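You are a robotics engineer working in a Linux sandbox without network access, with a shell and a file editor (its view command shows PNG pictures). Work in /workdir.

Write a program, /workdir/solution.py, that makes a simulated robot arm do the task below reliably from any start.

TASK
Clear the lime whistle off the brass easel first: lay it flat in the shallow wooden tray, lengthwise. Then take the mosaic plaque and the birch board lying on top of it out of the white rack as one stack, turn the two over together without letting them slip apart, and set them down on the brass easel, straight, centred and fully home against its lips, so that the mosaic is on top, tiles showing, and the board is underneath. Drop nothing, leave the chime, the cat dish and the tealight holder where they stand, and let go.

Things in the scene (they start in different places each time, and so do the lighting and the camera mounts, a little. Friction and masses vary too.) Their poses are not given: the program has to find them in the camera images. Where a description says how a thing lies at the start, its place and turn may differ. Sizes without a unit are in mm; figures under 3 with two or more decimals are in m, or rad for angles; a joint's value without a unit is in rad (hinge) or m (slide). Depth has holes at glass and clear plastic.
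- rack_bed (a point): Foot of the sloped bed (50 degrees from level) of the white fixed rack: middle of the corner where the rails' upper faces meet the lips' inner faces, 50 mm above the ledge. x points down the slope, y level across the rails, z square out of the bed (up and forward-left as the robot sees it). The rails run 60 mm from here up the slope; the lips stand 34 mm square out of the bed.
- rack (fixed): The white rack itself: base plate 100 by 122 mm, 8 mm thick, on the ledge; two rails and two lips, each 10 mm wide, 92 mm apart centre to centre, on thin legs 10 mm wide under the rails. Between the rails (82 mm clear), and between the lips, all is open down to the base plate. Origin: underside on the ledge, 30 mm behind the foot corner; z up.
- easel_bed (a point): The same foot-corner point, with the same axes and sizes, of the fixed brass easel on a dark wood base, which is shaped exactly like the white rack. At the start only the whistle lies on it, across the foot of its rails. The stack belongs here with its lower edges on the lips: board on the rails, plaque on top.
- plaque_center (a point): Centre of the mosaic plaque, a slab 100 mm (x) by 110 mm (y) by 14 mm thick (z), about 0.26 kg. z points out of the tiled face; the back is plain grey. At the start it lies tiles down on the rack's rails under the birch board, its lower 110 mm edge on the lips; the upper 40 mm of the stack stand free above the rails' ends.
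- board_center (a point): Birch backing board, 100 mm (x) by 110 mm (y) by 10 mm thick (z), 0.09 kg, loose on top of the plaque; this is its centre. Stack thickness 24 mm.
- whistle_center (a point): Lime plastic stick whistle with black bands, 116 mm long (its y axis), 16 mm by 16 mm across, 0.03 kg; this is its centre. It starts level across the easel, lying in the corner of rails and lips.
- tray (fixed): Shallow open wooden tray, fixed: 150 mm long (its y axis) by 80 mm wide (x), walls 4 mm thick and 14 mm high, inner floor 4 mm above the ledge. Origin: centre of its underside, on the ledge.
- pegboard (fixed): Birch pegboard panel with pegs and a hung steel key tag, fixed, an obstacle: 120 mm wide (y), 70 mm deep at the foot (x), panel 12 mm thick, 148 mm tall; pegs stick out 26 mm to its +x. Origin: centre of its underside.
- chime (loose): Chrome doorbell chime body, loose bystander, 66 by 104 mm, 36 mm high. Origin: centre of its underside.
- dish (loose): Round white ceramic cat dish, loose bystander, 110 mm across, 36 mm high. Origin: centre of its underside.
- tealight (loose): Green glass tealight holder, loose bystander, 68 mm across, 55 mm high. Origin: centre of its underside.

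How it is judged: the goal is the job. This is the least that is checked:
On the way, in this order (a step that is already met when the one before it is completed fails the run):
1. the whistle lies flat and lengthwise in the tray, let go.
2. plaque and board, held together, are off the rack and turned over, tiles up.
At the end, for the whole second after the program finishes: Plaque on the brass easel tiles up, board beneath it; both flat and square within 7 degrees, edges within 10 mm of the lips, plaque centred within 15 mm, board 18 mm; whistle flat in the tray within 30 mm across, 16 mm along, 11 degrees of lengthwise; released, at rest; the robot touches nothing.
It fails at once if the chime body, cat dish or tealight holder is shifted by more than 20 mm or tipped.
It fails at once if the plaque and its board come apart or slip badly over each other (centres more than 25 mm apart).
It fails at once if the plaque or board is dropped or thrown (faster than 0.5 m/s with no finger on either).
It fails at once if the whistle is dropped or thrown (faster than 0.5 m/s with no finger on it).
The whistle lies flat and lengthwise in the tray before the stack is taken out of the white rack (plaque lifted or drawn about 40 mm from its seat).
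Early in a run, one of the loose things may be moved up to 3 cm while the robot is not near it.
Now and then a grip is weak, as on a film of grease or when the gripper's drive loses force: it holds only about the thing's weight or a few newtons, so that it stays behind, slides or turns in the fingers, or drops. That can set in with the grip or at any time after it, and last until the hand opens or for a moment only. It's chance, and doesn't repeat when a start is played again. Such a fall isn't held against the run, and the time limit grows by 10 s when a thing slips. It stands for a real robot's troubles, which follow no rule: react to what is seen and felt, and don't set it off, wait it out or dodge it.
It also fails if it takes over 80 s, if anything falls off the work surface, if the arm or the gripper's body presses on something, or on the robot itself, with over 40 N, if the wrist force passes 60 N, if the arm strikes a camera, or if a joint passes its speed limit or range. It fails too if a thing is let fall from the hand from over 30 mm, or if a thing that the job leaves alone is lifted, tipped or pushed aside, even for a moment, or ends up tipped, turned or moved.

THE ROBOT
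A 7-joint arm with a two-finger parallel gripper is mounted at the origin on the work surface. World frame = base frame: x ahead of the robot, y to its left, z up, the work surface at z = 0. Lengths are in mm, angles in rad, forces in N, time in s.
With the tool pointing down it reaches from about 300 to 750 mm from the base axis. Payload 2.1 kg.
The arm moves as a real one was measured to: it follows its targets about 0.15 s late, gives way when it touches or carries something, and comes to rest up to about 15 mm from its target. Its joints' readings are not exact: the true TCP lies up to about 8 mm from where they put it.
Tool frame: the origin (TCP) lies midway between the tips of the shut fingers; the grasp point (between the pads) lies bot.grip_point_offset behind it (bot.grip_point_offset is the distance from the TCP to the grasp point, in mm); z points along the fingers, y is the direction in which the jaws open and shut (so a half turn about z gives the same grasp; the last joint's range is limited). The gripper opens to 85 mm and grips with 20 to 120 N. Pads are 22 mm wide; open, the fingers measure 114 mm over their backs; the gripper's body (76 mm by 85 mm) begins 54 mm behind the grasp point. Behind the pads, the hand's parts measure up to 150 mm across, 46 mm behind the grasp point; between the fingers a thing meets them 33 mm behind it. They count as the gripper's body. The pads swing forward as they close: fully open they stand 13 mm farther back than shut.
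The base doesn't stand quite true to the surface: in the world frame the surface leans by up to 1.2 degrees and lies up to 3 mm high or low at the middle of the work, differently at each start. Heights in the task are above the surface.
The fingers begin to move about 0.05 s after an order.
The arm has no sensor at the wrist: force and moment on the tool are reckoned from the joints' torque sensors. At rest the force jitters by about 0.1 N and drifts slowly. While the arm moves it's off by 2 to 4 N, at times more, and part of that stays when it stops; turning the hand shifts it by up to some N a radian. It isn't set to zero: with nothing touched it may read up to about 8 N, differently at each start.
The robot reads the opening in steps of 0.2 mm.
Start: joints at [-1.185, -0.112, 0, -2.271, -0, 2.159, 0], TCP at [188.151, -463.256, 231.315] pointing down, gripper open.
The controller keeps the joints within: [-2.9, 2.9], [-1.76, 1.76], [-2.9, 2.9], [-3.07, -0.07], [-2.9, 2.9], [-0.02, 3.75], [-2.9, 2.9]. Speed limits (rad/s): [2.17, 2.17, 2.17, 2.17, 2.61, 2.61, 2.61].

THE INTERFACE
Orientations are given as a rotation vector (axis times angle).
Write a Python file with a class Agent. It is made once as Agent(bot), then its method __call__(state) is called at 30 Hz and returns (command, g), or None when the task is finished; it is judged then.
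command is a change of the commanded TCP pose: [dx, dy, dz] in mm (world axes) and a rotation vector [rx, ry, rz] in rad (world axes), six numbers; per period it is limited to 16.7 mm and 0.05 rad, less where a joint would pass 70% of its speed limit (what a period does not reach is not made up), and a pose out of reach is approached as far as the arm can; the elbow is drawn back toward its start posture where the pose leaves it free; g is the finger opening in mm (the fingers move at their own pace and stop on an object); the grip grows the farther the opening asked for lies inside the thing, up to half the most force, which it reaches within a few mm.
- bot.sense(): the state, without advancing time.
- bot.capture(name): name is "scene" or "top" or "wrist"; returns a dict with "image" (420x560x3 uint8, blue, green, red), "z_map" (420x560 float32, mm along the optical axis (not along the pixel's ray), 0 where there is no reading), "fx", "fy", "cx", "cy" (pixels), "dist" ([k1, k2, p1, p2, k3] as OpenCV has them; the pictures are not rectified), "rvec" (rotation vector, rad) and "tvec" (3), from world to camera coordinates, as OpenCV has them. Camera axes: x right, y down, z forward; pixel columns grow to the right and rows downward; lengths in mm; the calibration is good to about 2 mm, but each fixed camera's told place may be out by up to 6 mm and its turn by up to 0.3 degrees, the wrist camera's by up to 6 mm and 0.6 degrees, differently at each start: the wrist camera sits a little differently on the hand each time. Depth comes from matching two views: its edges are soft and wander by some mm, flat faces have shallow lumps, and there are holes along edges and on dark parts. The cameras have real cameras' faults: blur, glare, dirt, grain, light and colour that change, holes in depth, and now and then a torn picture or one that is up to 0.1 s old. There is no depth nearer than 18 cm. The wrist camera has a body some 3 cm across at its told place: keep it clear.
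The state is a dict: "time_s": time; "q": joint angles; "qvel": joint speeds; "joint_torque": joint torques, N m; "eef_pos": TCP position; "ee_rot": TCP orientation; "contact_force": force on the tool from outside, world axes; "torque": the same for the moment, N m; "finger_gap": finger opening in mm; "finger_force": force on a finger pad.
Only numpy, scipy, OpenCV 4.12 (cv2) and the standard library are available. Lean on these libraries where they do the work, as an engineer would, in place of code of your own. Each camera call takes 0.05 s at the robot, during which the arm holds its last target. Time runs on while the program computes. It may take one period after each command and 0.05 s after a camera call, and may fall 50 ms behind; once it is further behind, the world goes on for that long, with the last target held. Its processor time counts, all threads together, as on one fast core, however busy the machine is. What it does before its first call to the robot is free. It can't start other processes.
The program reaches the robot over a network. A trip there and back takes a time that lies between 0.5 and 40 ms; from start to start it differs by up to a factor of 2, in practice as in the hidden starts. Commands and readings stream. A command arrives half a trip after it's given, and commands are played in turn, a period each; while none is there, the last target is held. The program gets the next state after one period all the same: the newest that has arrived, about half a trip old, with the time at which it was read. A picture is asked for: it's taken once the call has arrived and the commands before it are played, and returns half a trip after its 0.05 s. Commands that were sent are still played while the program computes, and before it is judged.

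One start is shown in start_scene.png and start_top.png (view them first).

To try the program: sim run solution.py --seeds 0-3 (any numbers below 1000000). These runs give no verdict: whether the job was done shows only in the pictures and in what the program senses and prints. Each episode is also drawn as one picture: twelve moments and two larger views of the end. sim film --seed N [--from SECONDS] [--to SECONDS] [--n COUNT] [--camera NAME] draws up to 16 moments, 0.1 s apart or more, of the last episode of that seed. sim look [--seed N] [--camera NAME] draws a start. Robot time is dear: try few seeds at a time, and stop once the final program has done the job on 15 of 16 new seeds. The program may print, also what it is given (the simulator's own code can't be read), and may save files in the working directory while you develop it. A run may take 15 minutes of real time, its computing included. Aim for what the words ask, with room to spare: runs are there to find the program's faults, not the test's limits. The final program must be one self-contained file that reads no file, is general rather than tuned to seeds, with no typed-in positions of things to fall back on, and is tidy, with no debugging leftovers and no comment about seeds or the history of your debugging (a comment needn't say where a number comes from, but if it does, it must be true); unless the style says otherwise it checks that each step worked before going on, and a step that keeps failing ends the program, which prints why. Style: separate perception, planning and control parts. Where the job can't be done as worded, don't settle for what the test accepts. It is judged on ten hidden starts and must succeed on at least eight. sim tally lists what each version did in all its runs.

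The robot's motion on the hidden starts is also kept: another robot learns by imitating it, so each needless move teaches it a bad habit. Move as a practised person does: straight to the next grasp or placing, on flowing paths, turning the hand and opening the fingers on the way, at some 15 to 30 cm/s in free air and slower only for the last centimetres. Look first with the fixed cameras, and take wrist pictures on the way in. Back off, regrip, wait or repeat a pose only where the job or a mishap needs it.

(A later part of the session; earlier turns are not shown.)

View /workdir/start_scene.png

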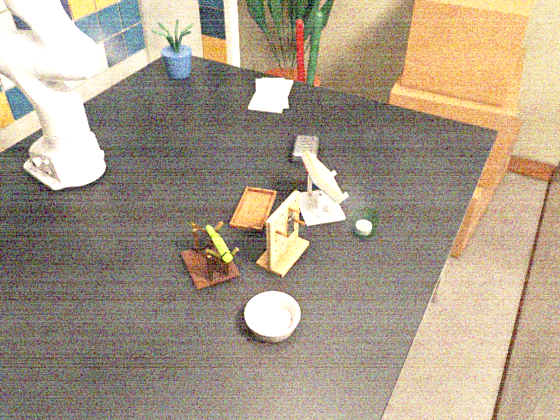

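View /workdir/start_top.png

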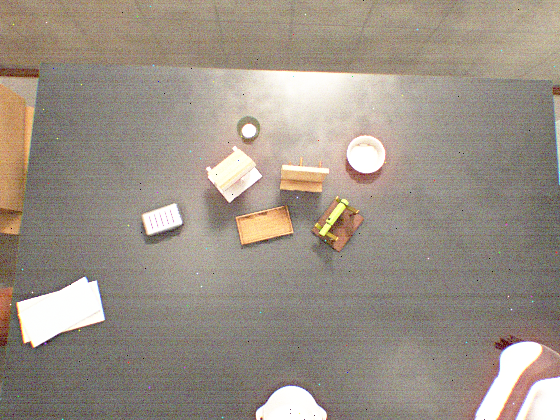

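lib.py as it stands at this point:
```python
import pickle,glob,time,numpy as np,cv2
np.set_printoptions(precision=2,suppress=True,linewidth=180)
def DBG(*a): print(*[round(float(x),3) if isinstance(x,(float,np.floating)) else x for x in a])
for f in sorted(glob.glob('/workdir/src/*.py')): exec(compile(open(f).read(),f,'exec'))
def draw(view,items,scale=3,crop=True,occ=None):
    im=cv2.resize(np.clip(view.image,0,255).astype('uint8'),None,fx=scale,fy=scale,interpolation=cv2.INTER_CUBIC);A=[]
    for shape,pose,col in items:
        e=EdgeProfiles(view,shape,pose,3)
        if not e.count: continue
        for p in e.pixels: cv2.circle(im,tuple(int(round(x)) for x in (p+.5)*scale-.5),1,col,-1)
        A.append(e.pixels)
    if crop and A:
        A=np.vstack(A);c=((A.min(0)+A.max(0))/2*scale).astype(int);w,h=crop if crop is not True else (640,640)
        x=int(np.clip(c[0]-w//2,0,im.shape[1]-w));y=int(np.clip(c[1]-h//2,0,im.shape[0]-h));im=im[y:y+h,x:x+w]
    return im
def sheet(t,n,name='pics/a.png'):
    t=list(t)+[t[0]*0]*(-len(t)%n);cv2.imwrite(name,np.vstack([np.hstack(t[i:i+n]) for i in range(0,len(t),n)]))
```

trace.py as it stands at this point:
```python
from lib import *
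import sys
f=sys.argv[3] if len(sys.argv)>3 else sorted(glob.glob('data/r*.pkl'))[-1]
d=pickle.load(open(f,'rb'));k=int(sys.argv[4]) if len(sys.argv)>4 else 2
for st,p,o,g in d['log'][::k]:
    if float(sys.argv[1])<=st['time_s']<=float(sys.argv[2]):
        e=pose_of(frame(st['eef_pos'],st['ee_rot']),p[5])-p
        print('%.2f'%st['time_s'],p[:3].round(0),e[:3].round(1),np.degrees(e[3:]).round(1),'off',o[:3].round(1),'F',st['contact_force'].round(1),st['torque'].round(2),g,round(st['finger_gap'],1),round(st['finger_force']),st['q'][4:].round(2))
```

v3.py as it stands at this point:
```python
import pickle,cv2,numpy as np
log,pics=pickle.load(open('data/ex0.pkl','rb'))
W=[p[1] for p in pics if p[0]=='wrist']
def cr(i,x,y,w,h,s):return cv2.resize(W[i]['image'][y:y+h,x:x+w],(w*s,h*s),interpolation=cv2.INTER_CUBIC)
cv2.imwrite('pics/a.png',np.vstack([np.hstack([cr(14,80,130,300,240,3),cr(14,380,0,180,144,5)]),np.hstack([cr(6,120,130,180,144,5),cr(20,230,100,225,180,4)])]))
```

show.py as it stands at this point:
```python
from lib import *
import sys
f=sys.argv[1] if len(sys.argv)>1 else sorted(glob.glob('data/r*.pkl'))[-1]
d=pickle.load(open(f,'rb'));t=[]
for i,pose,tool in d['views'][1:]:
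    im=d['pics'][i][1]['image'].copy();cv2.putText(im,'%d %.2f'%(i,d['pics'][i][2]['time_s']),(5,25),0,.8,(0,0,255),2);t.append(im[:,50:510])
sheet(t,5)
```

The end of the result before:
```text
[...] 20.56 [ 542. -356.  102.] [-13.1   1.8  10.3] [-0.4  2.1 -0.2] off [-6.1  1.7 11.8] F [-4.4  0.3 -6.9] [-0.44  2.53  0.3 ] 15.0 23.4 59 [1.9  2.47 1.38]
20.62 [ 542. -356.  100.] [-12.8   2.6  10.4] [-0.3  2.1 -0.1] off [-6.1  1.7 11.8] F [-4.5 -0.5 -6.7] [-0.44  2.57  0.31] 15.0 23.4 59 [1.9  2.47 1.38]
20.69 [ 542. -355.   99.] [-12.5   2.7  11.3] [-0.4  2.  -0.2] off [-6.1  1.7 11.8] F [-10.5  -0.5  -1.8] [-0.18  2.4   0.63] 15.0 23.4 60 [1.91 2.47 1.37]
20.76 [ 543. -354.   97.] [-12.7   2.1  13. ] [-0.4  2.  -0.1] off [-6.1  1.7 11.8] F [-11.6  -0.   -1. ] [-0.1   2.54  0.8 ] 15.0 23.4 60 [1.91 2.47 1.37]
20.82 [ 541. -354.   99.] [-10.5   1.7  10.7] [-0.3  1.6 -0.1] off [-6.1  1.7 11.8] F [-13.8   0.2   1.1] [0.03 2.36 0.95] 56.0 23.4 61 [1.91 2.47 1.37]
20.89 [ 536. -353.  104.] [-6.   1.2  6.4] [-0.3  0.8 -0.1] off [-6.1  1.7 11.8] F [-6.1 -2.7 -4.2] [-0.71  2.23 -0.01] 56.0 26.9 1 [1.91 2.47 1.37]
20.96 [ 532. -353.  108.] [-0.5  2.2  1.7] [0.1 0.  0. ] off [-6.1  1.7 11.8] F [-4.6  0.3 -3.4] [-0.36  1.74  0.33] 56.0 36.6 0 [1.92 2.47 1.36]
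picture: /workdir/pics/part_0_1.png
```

```bash
cd /workdir; cat > idg.py <<'E'
from lib import *
from scipy.optimize import least_squares
sets=[]
log,_=pickle.load(open('data/ex0.pkl','rb'));log=log[:480]
sets.append(([l[2] for l in log],np.array([l[0] for l in log])))
d=pickle.load(open(sorted(glob.glob('data/r*.pkl'))[0],'rb'))
sets.append(([l[0] for l in d['log'][:360]],np.array([l[1]+l[2] for l in d['log'][:360]])))
D=[]
for S,C in sets:
    K=Kinematics(S[0]['q']);t=np.array([s['time_s'] for s in S]);tc=np.r_[t[1:]-1/30,t[-1]]
    Qc=K.follow(S[0]['q'],[frame_of(c) for c in C],1)[0];Q=np.array([s['q'] for s in S])
    D.append((t,tc,Qc,Q,np.array([K.forward(q)[2] for q in Q]),K,[frame(s['eef_pos'],s['ee_rot']) for s in S]))
Kq=np.diag([40,30,50,25,35,25,10.]);Dq=np.array([4,6,5,5,3,2,1.]);Kx=np.array([750]*3+[15]*3);Dx=np.array([37]*3+[2]*3)
def sim(x,t,tc,Qc,J):
    dt=1/60;ts=np.arange(0,t[-1]+dt,dt);u=np.c_[[np.interp(ts-x[0],tc,Qc[:,j]) for j in range(7)]].T
    f=x[1:8];y=u.copy();v=np.zeros(7);idx=np.clip(np.searchsorted(t,ts),0,len(t)-1)
    for i in range(1,len(ts)):
        j=J[idx[i]];Km=Kq+j.T@(j*(Kx*np.repeat(x[8:10],3))[:,None]);Dm=np.diag(Dq*x[10])+x[11]*j.T@(j*Dx[:,None])
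        M=x[12]*(j[:3].T@j[:3]*3+np.diag([.8,.8,.5,.5,.1,.1,.1]))
        A=Dm+M/dt+Km*dt;b=Km@(u[i]-y[i-1])+M@v/dt;w=v.copy()
        for it in range(6): w=np.linalg.solve(A+np.diag(f/np.maximum(abs(w),2e-3 if it else .05)),b)
        v=w;y[i]=y[i-1]+v*dt
    return np.c_[[np.interp(t,ts,y[:,j]) for j in range(7)]].T
def res(x,k=None):
    out=[]
    for t,tc,Qc,Q,J,K,T in D:
        y=sim(x,t,tc,Qc,J)[::3];r=[]
        for q,m in zip(y,T[::3]):
            F=K.forward(q)[0];r.append(np.r_[F[:3,3]-m[:3,3],150*cv2.Rodrigues(F[:3,:3]@m[:3,:3].T)[0].ravel()])
        out.append(np.array(r))
    return out if k else np.vstack(out).ravel()
x0=np.r_[.05,1,1,1,1,.8,.5,.4,1,1,1,1,1]
r=least_squares(res,x0,bounds=(1e-4,8),loss='soft_l1',x_scale=x0,max_nfev=25,diff_step=1e-2)
np.set_printoptions(precision=3);print(r.x[0],r.x[1:8],r.x[8:])
for o in res(r.x,1):print(o.mean(0),o.std(0))
E
OMP_NUM_THREADS=1 python3 idg.py
cat > t7.py <<'E'
from lib import *
def getview(d,k):
    i,pose,tool=d['views'][k];v=View(d['pics'][i][1]);v.pose=pose;v.tool=tool;v.hand=Shape(hand_boxes(d['pics'][i][2]['finger_gap']));return v
if __name__=='__main__':
  d=pickle.load(open(sorted(glob.glob('data/r*.pkl'))[1],'rb'));t=[];rack=d['layout'][1]
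  for k in (12,13,14,15):
    v=getview(d,k)
    if k<15:
        r=measure_fixture(v,LOADED_RACK,rack);p=measure_stack(v,r@STACK_SEAT,(2,14,1,0,0,.02));it=[(LOADED_RACK,r,(0,0,255)),(STACK,p,(0,255,0))]
    else:
        h=inverse(stack_grasp(np.radians(-8))@frame(rotvec=(0,0,np.pi)));p,s=fit_shape(v,STACK,v.tool@h,(8,8,1,0,0,.1),use_depth=False);print(s,(inverse(v.tool@h)@p));it=[(STACK,v.tool@h,(0,0,255)),(STACK,p,(0,255,0))]
    v.image=v.image*1.4;t.append(draw(v,it,4,(560,900)))
  sheet(t,4)
E
python3 t7.py
```

View /workdir/pics/a.png

```text
0.14284072534575193 [0.317 0.101 0.159 0.315 1.297 0.945 0.435] [0.129 0.06  0.694 0.02  0.228]
[ 0.705  0.081  1.337 -0.823 -1.05   1.818] [1.901 1.76  2.384 1.327 2.714 3.249]
[ 0.476 -0.358  2.093 -0.038  0.047 -0.135] [1.46  1.61  1.774 0.916 1.003 1.425]
fixture [ 516.06 -349.4     2.77] 66.713 moved [0.25 1.38 0.66] 0.808
stack [ 0.94 -0.62 -0.27] [ 0.    0.   -0.41] 0.953
fixture [ 515.32 -349.7     2.24] 66.426 moved [-0.49  1.08  0.13] 0.758
stack [-2.54  0.62 -0.24] [-0.   -0.    0.28] 0.938
fixture [ 515.46 -348.99    2.02] 66.4 moved [-0.35  1.79 -0.09] 0.687
stack [ 2.83  1.42 -0.03] [0.   0.   0.62] 0.767
0.4336734693877551 [[ 0.99  0.11  0.   10.06]
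 [-0.11  0.99  0.   -9.81]
 [-0.   -0.    1.   -0.29]
 [ 0.    0.    0.    1.  ]]
```

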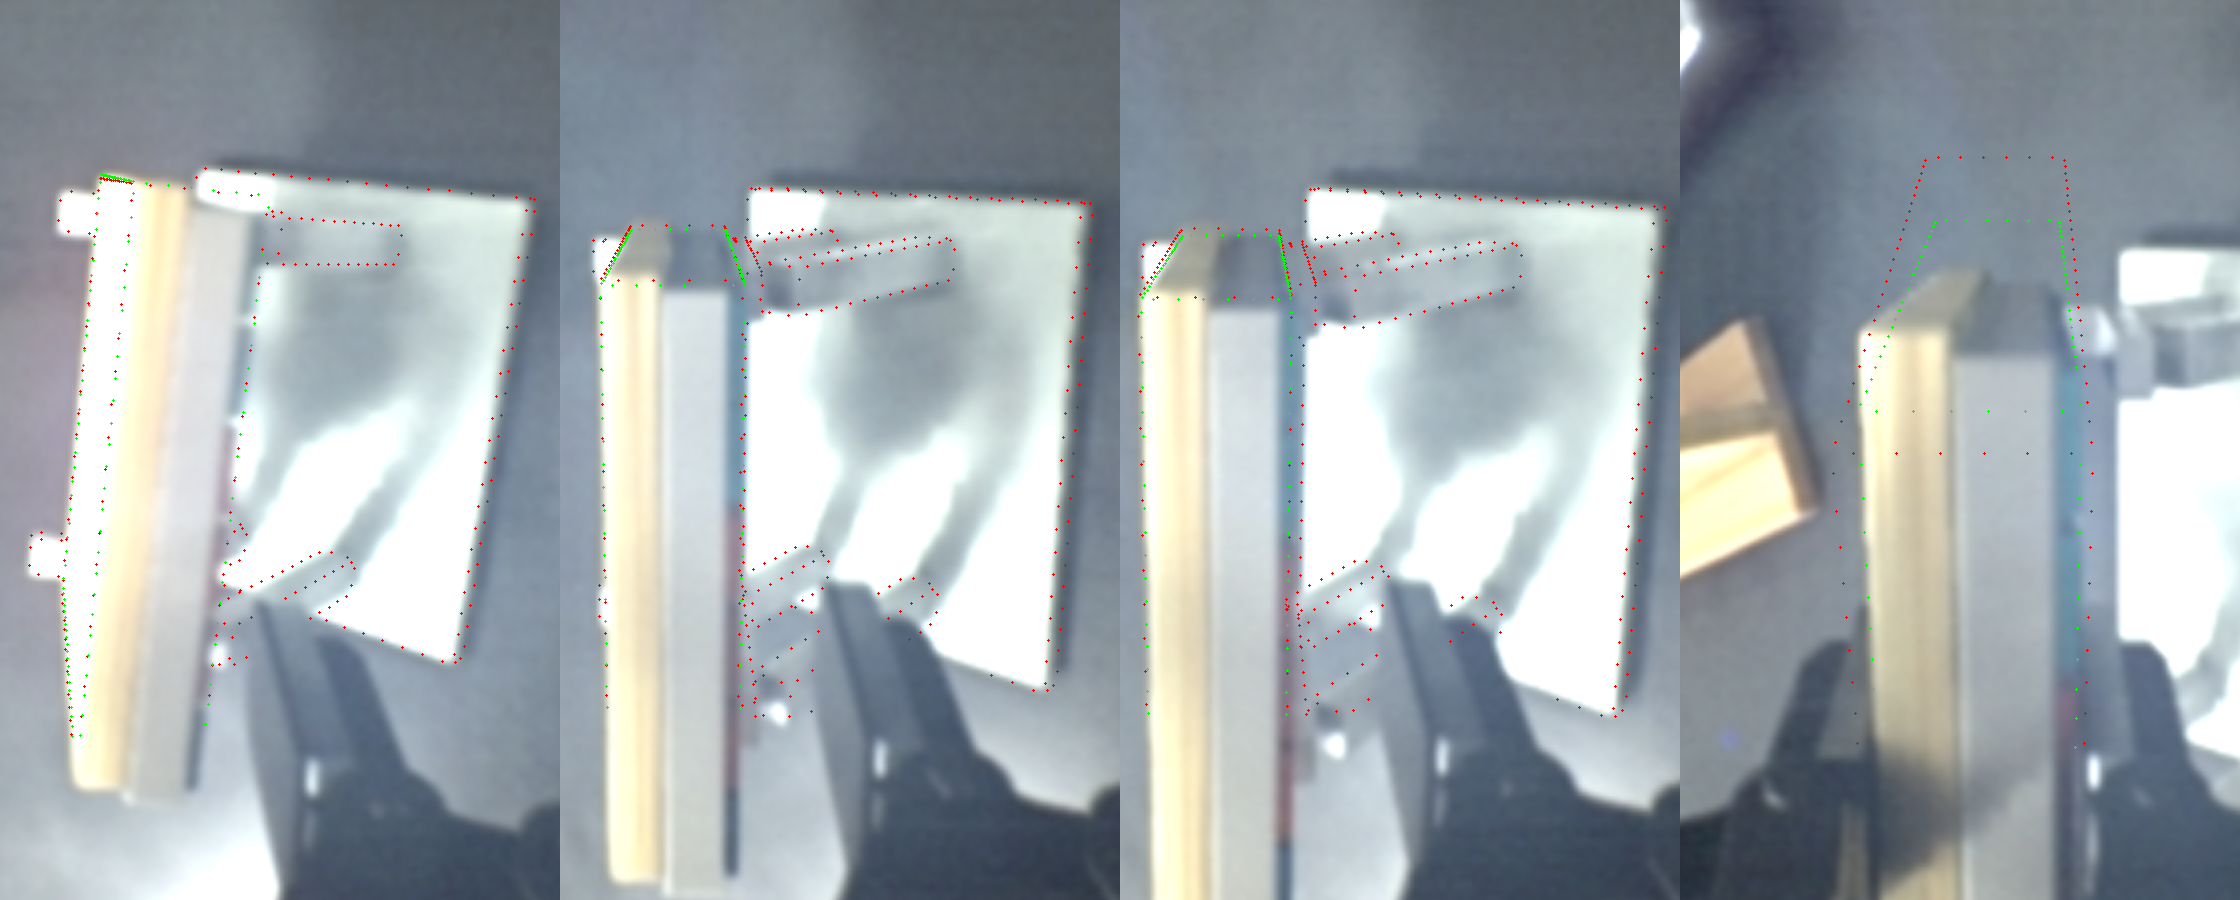

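```bash
cd /workdir; F=$(ls data/r*.pkl|tail -1); python3 trace.py 14.6 17.9 $F 3|cut -c1-190; cat > t8.py <<'E'
from t7 import *
d=pickle.load(open(sorted(glob.glob('data/r*.pkl'))[1],'rb'));t=[]
v=getview(d,15);h=inverse(frame((-2,0,0))@stack_grasp(np.radians(-8)))
p,s=fit_shape(v,STACK,v.tool@h,(8,8,1,0,0,.1),use_depth=False);print(s,(inverse(v.tool@h)@p));it=[(STACK,v.tool@h,(0,0,255)),(STACK,p,(0,255,0))]
v.image=v.image*1.4;t.append(draw(v,it,4,(560,900)))
sheet(t,1)
for st,*_ in d['log']:
    if 15.5<st['time_s']<17: print(round(st['time_s'],2),st['qvel'])
E
python3 t8.py
```

View /workdir/pics/a.png

```text
14.70 [532.  50.  92.] [ 10.   27.7 -11.6] [-1.8  1.3  7.7] off [-4.3  1.4  3.9] F [ 1.3 -1.2 -0.3] [ 0.15 -0.09  0.02] 56.0 32.0 0 [0.02 2.52 1.28]
14.80 [530.  29.  96.] [10.1 37.3 -6.4] [-2.6  1.9 11.3] off [-5.7  2.2  2.6] F [ 0.8  0.4 -0.4] [ 0.23 -0.03  0.06] 56.0 45.3 0 [0.04 2.52 1.29]
14.90 [528.   7. 100.] [ 7.3 41.7 -6.3] [-3.   2.9 13.5] off [-6.2  3.1  1.9] F [-0.3  0.7 -0.9] [ 0.17  0.03 -0.02] 56.0 55.8 0 [0.08 2.52 1.31]
15.00 [526. -15. 104.] [ 5.9 41.  -7.8] [-3.2  3.2 14.6] off [-6.4  4.6  1.6] F [ 0.5 -2.4 -1.1] [-0.02  0.01  0.06] 56.0 56.0 0 [0.12 2.54 1.32]
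15.10 [524. -38. 108.] [ 4.6 39.3 -9.6] [-3.2  3.1 15. ] off [-6.3  6.7  1.8] F [-1.2 -3.6 -0. ] [-0.27  0.11 -0.04] 56.0 56.0 0 [0.18 2.56 1.33]
15.20 [522. -60. 113.] [  3.7  39.7 -10.4] [-3.3  2.9 15.2] off [-6.1  8.7  2.2] F [-0.2 -1.9 -2.2] [-0.1   0.04  0.02] 56.0 56.0 0 [0.24 2.57 1.35]
15.30 [519. -82. 117.] [  1.9  41.9 -10.4] [-3.3  2.9 15.2] off [-5.4 10.1  2.5] F [-1.2 -1.8 -1.5] [-0.17  0.09 -0.02] 56.0 56.0 0 [0.3  2.57 1.37]
15.40 [ 517. -105.  121.] [ -0.3  43.9 -11.1] [-3.5  2.7 15.2] off [-4.3 11.   2.9] F [-1.5 -1.2 -1.5] [-0.18  0.16 -0.04] 56.0 56.0 0 [0.36 2.57 1.4 ]
15.50 [ 515. -127.  125.] [ -1.1  44.7 -11.9] [-3.9  2.4 15. ] off [-2.9 11.7  3.6] F [-0.9 -2.3 -2.3] [-0.26  0.15  0.08] 56.0 56.0 0 [0.42 2.57 1.42]
15.60 [ 513. -149.  130.] [ -1.5  45.2 -11.7] [-4.2  2.  14.9] off [-1.6 12.4  4.2] F [-2.8 -2.5 -2.2] [-0.36  0.27  0.02] 56.0 56.0 0 [0.47 2.56 1.45]
15.70 [ 511. -172.  134.] [ -2.   46.2 -10.4] [-4.2  1.9 14.8] off [-0.1 12.8  4.5] F [-3.5 -2.3 -1.7] [-0.43  0.35 -0.01] 56.0 56.0 0 [0.53 2.53 1.48]
15.80 [ 509. -194.  138.] [-2.9 48.  -8.2] [-4.   1.9 14.8] off [ 1.6 12.8  4.2] F [-2.9 -1.9 -2.3] [-0.49  0.3   0.03] 56.0 56.0 0 [0.57 2.49 1.52]
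15.90 [ 507. -216.  142.] [-3.7 50.1 -5.8] [-3.7  1.9 14.8] off [ 3.5 12.4  3.4] F [-3.9 -0.9 -3.5] [-0.47  0.28  0.02] 56.0 56.0 0 [0.61 2.43 1.56]
16.00 [ 504. -239.  146.] [-3.3 51.5 -4.6] [-3.6  1.9 14.8] off [ 5.3 11.6  2.3] F [-3.8 -2.1 -1.5] [-0.63  0.44  0.13] 56.0 56.0 0 [0.65 2.38 1.61]
16.10 [ 502. -261.  151.] [-1.9 52.2 -4.7] [-3.5  1.9 14.9] off [ 6.7 10.6  1.3] F [-3.6 -1.8 -1.6] [-0.7   0.43  0.16] 56.0 56.0 0 [0.68 2.33 1.67]
16.20 [ 500. -284.  155.] [ 0.  52.4 -5.9] [-3.6  2.  14.9] off [7.7 9.7 0.6] F [-4.5 -0.9 -1.7] [-0.73  0.48  0.14] 56.0 56.0 0 [0.7  2.27 1.73]
16.30 [ 497. -321.  162.] [  3.2  67.  -10.3] [-4.6  2.9 19.4] off [8.4 8.3 0.2] F [-4.1 -0.1 -2.6] [-0.81  0.43  0.13] 56.0 56.0 0 [0.73 2.21 1.8 ]
16.47 [ 495. -344.  167.] [  2.7  53.9 -10.7] [-3.6  2.2 15.2] off [8.5 7.  0.4] F [-5.  -2.6 -2.4] [-1.16  0.5   0.14] 56.0 56.0 0 [0.76 2.11 1.92]
16.57 [ 497. -368.  175.] [  1.1  63.2 -16.1] [-3.5  2.1 14.6] off [8.3 4.4 1. ] F [-4.9  1.  -3.6] [-0.9   0.48  0.33] 56.0 56.0 0 [0.77 2.06 1.99]
16.67 [ 499. -386.  181.] [ -1.3  58.7 -15.4] [-3.1  1.5 10.8] off [7.8 1.  1.5] F [-5.1  2.2 -3. ] [-0.82  0.52  0.38] 56.0 56.0 0 [0.79 2.   2.09]
16.77 [ 501. -394.  179.] [-5.6 34.  -3.4] [-2.7  1.1  7.2] off [8.2 0.3 0.9] F [-4.4 -1.  -2.5] [-1.19  0.44  0.21] 56.0 56.0 0 [0.79 1.91 2.18]
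16.93 [ 503. -390.  170.] [-6.2 -4.  12.5] [-0.6  0.2  1.3] off [10.   2.7 -0.7] F [-5.9 -1.8 -0.5] [-1.24  0.53  0.24] 56.0 56.0 0 [0.8  1.8  2.29]
17.03 [ 505. -385.  159.] [-0.9 -9.9 15.8] [ 0.4  0.1 -0.2] off [9.1 3.2 0. ] F [-4.6 -2.2  0.1] [-1.14  0.54  0.29] 56.0 56.0 0 [0.81 1.79 2.32]
17.21 [ 510. -371.  136.] [  2.4 -10.3  18.7] [1.7 1.3 0.4] off [4.8 0.4 4.8] F [-4.2  0.7 -1.2] [-1.16  0.43  0.28] 56.0 56.0 0 [0.81 1.8  2.33]
17.43 [ 513. -365.  128.] [ -0.5 -11.1   8.7] [1.5 1.5 0.7] off [3.5 0.6 6.7] F [-4.1 -0.4 -2. ] [-1.16  0.53  0.36] 56.0 56.0 0 [0.81 1.85 2.31]
17.52 [ 515. -359.  120.] [ -3.6 -16.4  12. ] [1.1 1.4 0.8] off [3.2 1.7 7.5] F [-4.6 -1.9 -0.5] [-1.2   0.52  0.35] 56.0 56.0 0 [0.81 1.87 2.3 ]
17.62 [ 518. -353.  113.] [ -5.  -16.3  11.2] [0.8 1.3 0.8] off [3.2 2.8 8.5] F [-5.4 -0.8 -1.2] [-1.18  0.53  0.37] 56.0 56.0 0 [0.81 1.9  2.29]
17.73 [ 519. -350.  108.] [ -4.  -11.4   7.1] [0.6 1.3 0.8] off [3.1 3.1 9.9] F [-4.5  0.4 -1.6] [-1.14  0.52  0.32] 56.0 56.0 0 [0.81 1.93 2.29]
17.82 [ 520. -348.  106.] [-2.3 -5.5  2.2] [0.4 1.3 0.7] off [ 3.   2.8 11.3] F [-4.2  0.9 -1.2] [-1.05  0.55  0.32] 56.0 56.0 0 [0.81 1.96 2.29]
0.705159705159705 [[ 1.   -0.   -0.    8.49]
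 [ 0.    1.    0.    1.15]
 [ 0.   -0.    1.    1.08]
 [ 0.    0.    0.    1.  ]]
15.53 [-0.35 -0.07 -0.17  0.    0.58 -0.09  0.24]
15.57 [-0.36 -0.07 -0.17  0.02  0.57 -0.14  0.25]
15.6 [-0.37 -0.06 -0.17  0.07  0.55 -0.2   0.26]
15.63 [-0.37 -0.04 -0.18  0.11  0.53 -0.27  0.28]
15.67 [-0.38 -0.02 -0.18  0.15  0.51 -0.33  0.3 ]
15.7 [-0.39  0.   -0.18  0.19  0.49 -0.38  0.32]
15.73 [-0.39 -0.   -0.18  0.2   0.47 -0.43  0.35]
15.77 [-0.4   0.   -0.18  0.21  0.44 -0.46  0.38]
15.8 [-0.41  0.01 -0.18  0.23  0.42 -0.49  0.4 ]
15.83 [-0.42  0.04 -0.18  0.25  0.4  -0.51  0.43]
15.87 [-0.42  0.06 -0.17  0.28  0.38 -0.51  0.45]
15.9 [-0.42  0.1  -0.16  0.31  0.37 -0.52  0.47]
15.93 [-0.42  0.14 -0.16  0.34  0.35 -0.53  0.5 ]
15.97 [-0.43  0.17 -0.15  0.37  0.34 -0.53  0.52]
16.0 [-0.43  0.21 -0.14  0.4   0.33 -0.54  0.54]
16.03 [-0.43  0.24 -0.14  0.43  0.31 -0.54  0.56]
16.07 [-0.44  0.27 -0.13  0.46  0.3  -0.55  0.59]
16.1 [-0.44  0.3  -0.12  0.48  0.29 -0.55  0.6 ]
16.13 [-0.45  0.33 -0.11  0.5   0.28 -0.56  0.63]
16.17 [-0.45  0.35 -0.1   0.53  0.27 -0.57  0.65]
16.2 [-0.46  0.37 -0.09  0.55  0.26 -0.58  0.67]
16.23 [-0.47  0.38 -0.09  0.57  0.25 -0.59  0.69]
16.27 [-0.47  0.4  -0.08  0.58  0.23 -0.6   0.71]
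16.3 [-0.48  0.4  -0.07  0.6   0.22 -0.61  0.73]
16.4 [-0.5   0.42 -0.05  0.64  0.2  -0.64  0.8 ]
16.43 [-0.46  0.39 -0.03  0.59  0.15 -0.59  0.6 ]
16.47 [-0.38  0.35 -0.01  0.49  0.14 -0.5   0.45]
16.5 [-0.34  0.33 -0.    0.46  0.16 -0.48  0.59]
16.53 [-0.34  0.33 -0.01  0.49  0.16 -0.5   0.75]
16.57 [-0.36  0.36 -0.02  0.56  0.15 -0.53  0.87]
16.6 [-0.42  0.4  -0.02  0.66  0.14 -0.6   0.96]
16.63 [-0.49  0.45 -0.03  0.79  0.1  -0.69  1.04]
16.67 [-0.53  0.51 -0.08  0.95  0.06 -0.8   1.07]
16.7 [-0.58  0.57 -0.08  1.07 -0.01 -0.87  0.99]
16.73 [-0.61  0.6  -0.04  1.13 -0.   -0.89  0.9 ]
16.77 [-0.61  0.61  0.    1.15  0.   -0.88  0.82]
16.8 [-0.56  0.61  0.    1.11  0.   -0.84  0.76]
16.9 [-0.42  0.51  0.2   0.71  0.17 -0.42  0.58]
16.93 [-0.32  0.45  0.21  0.56  0.13 -0.29  0.45]
16.97 [-0.21  0.39  0.19  0.41  0.1  -0.18  0.33]
```

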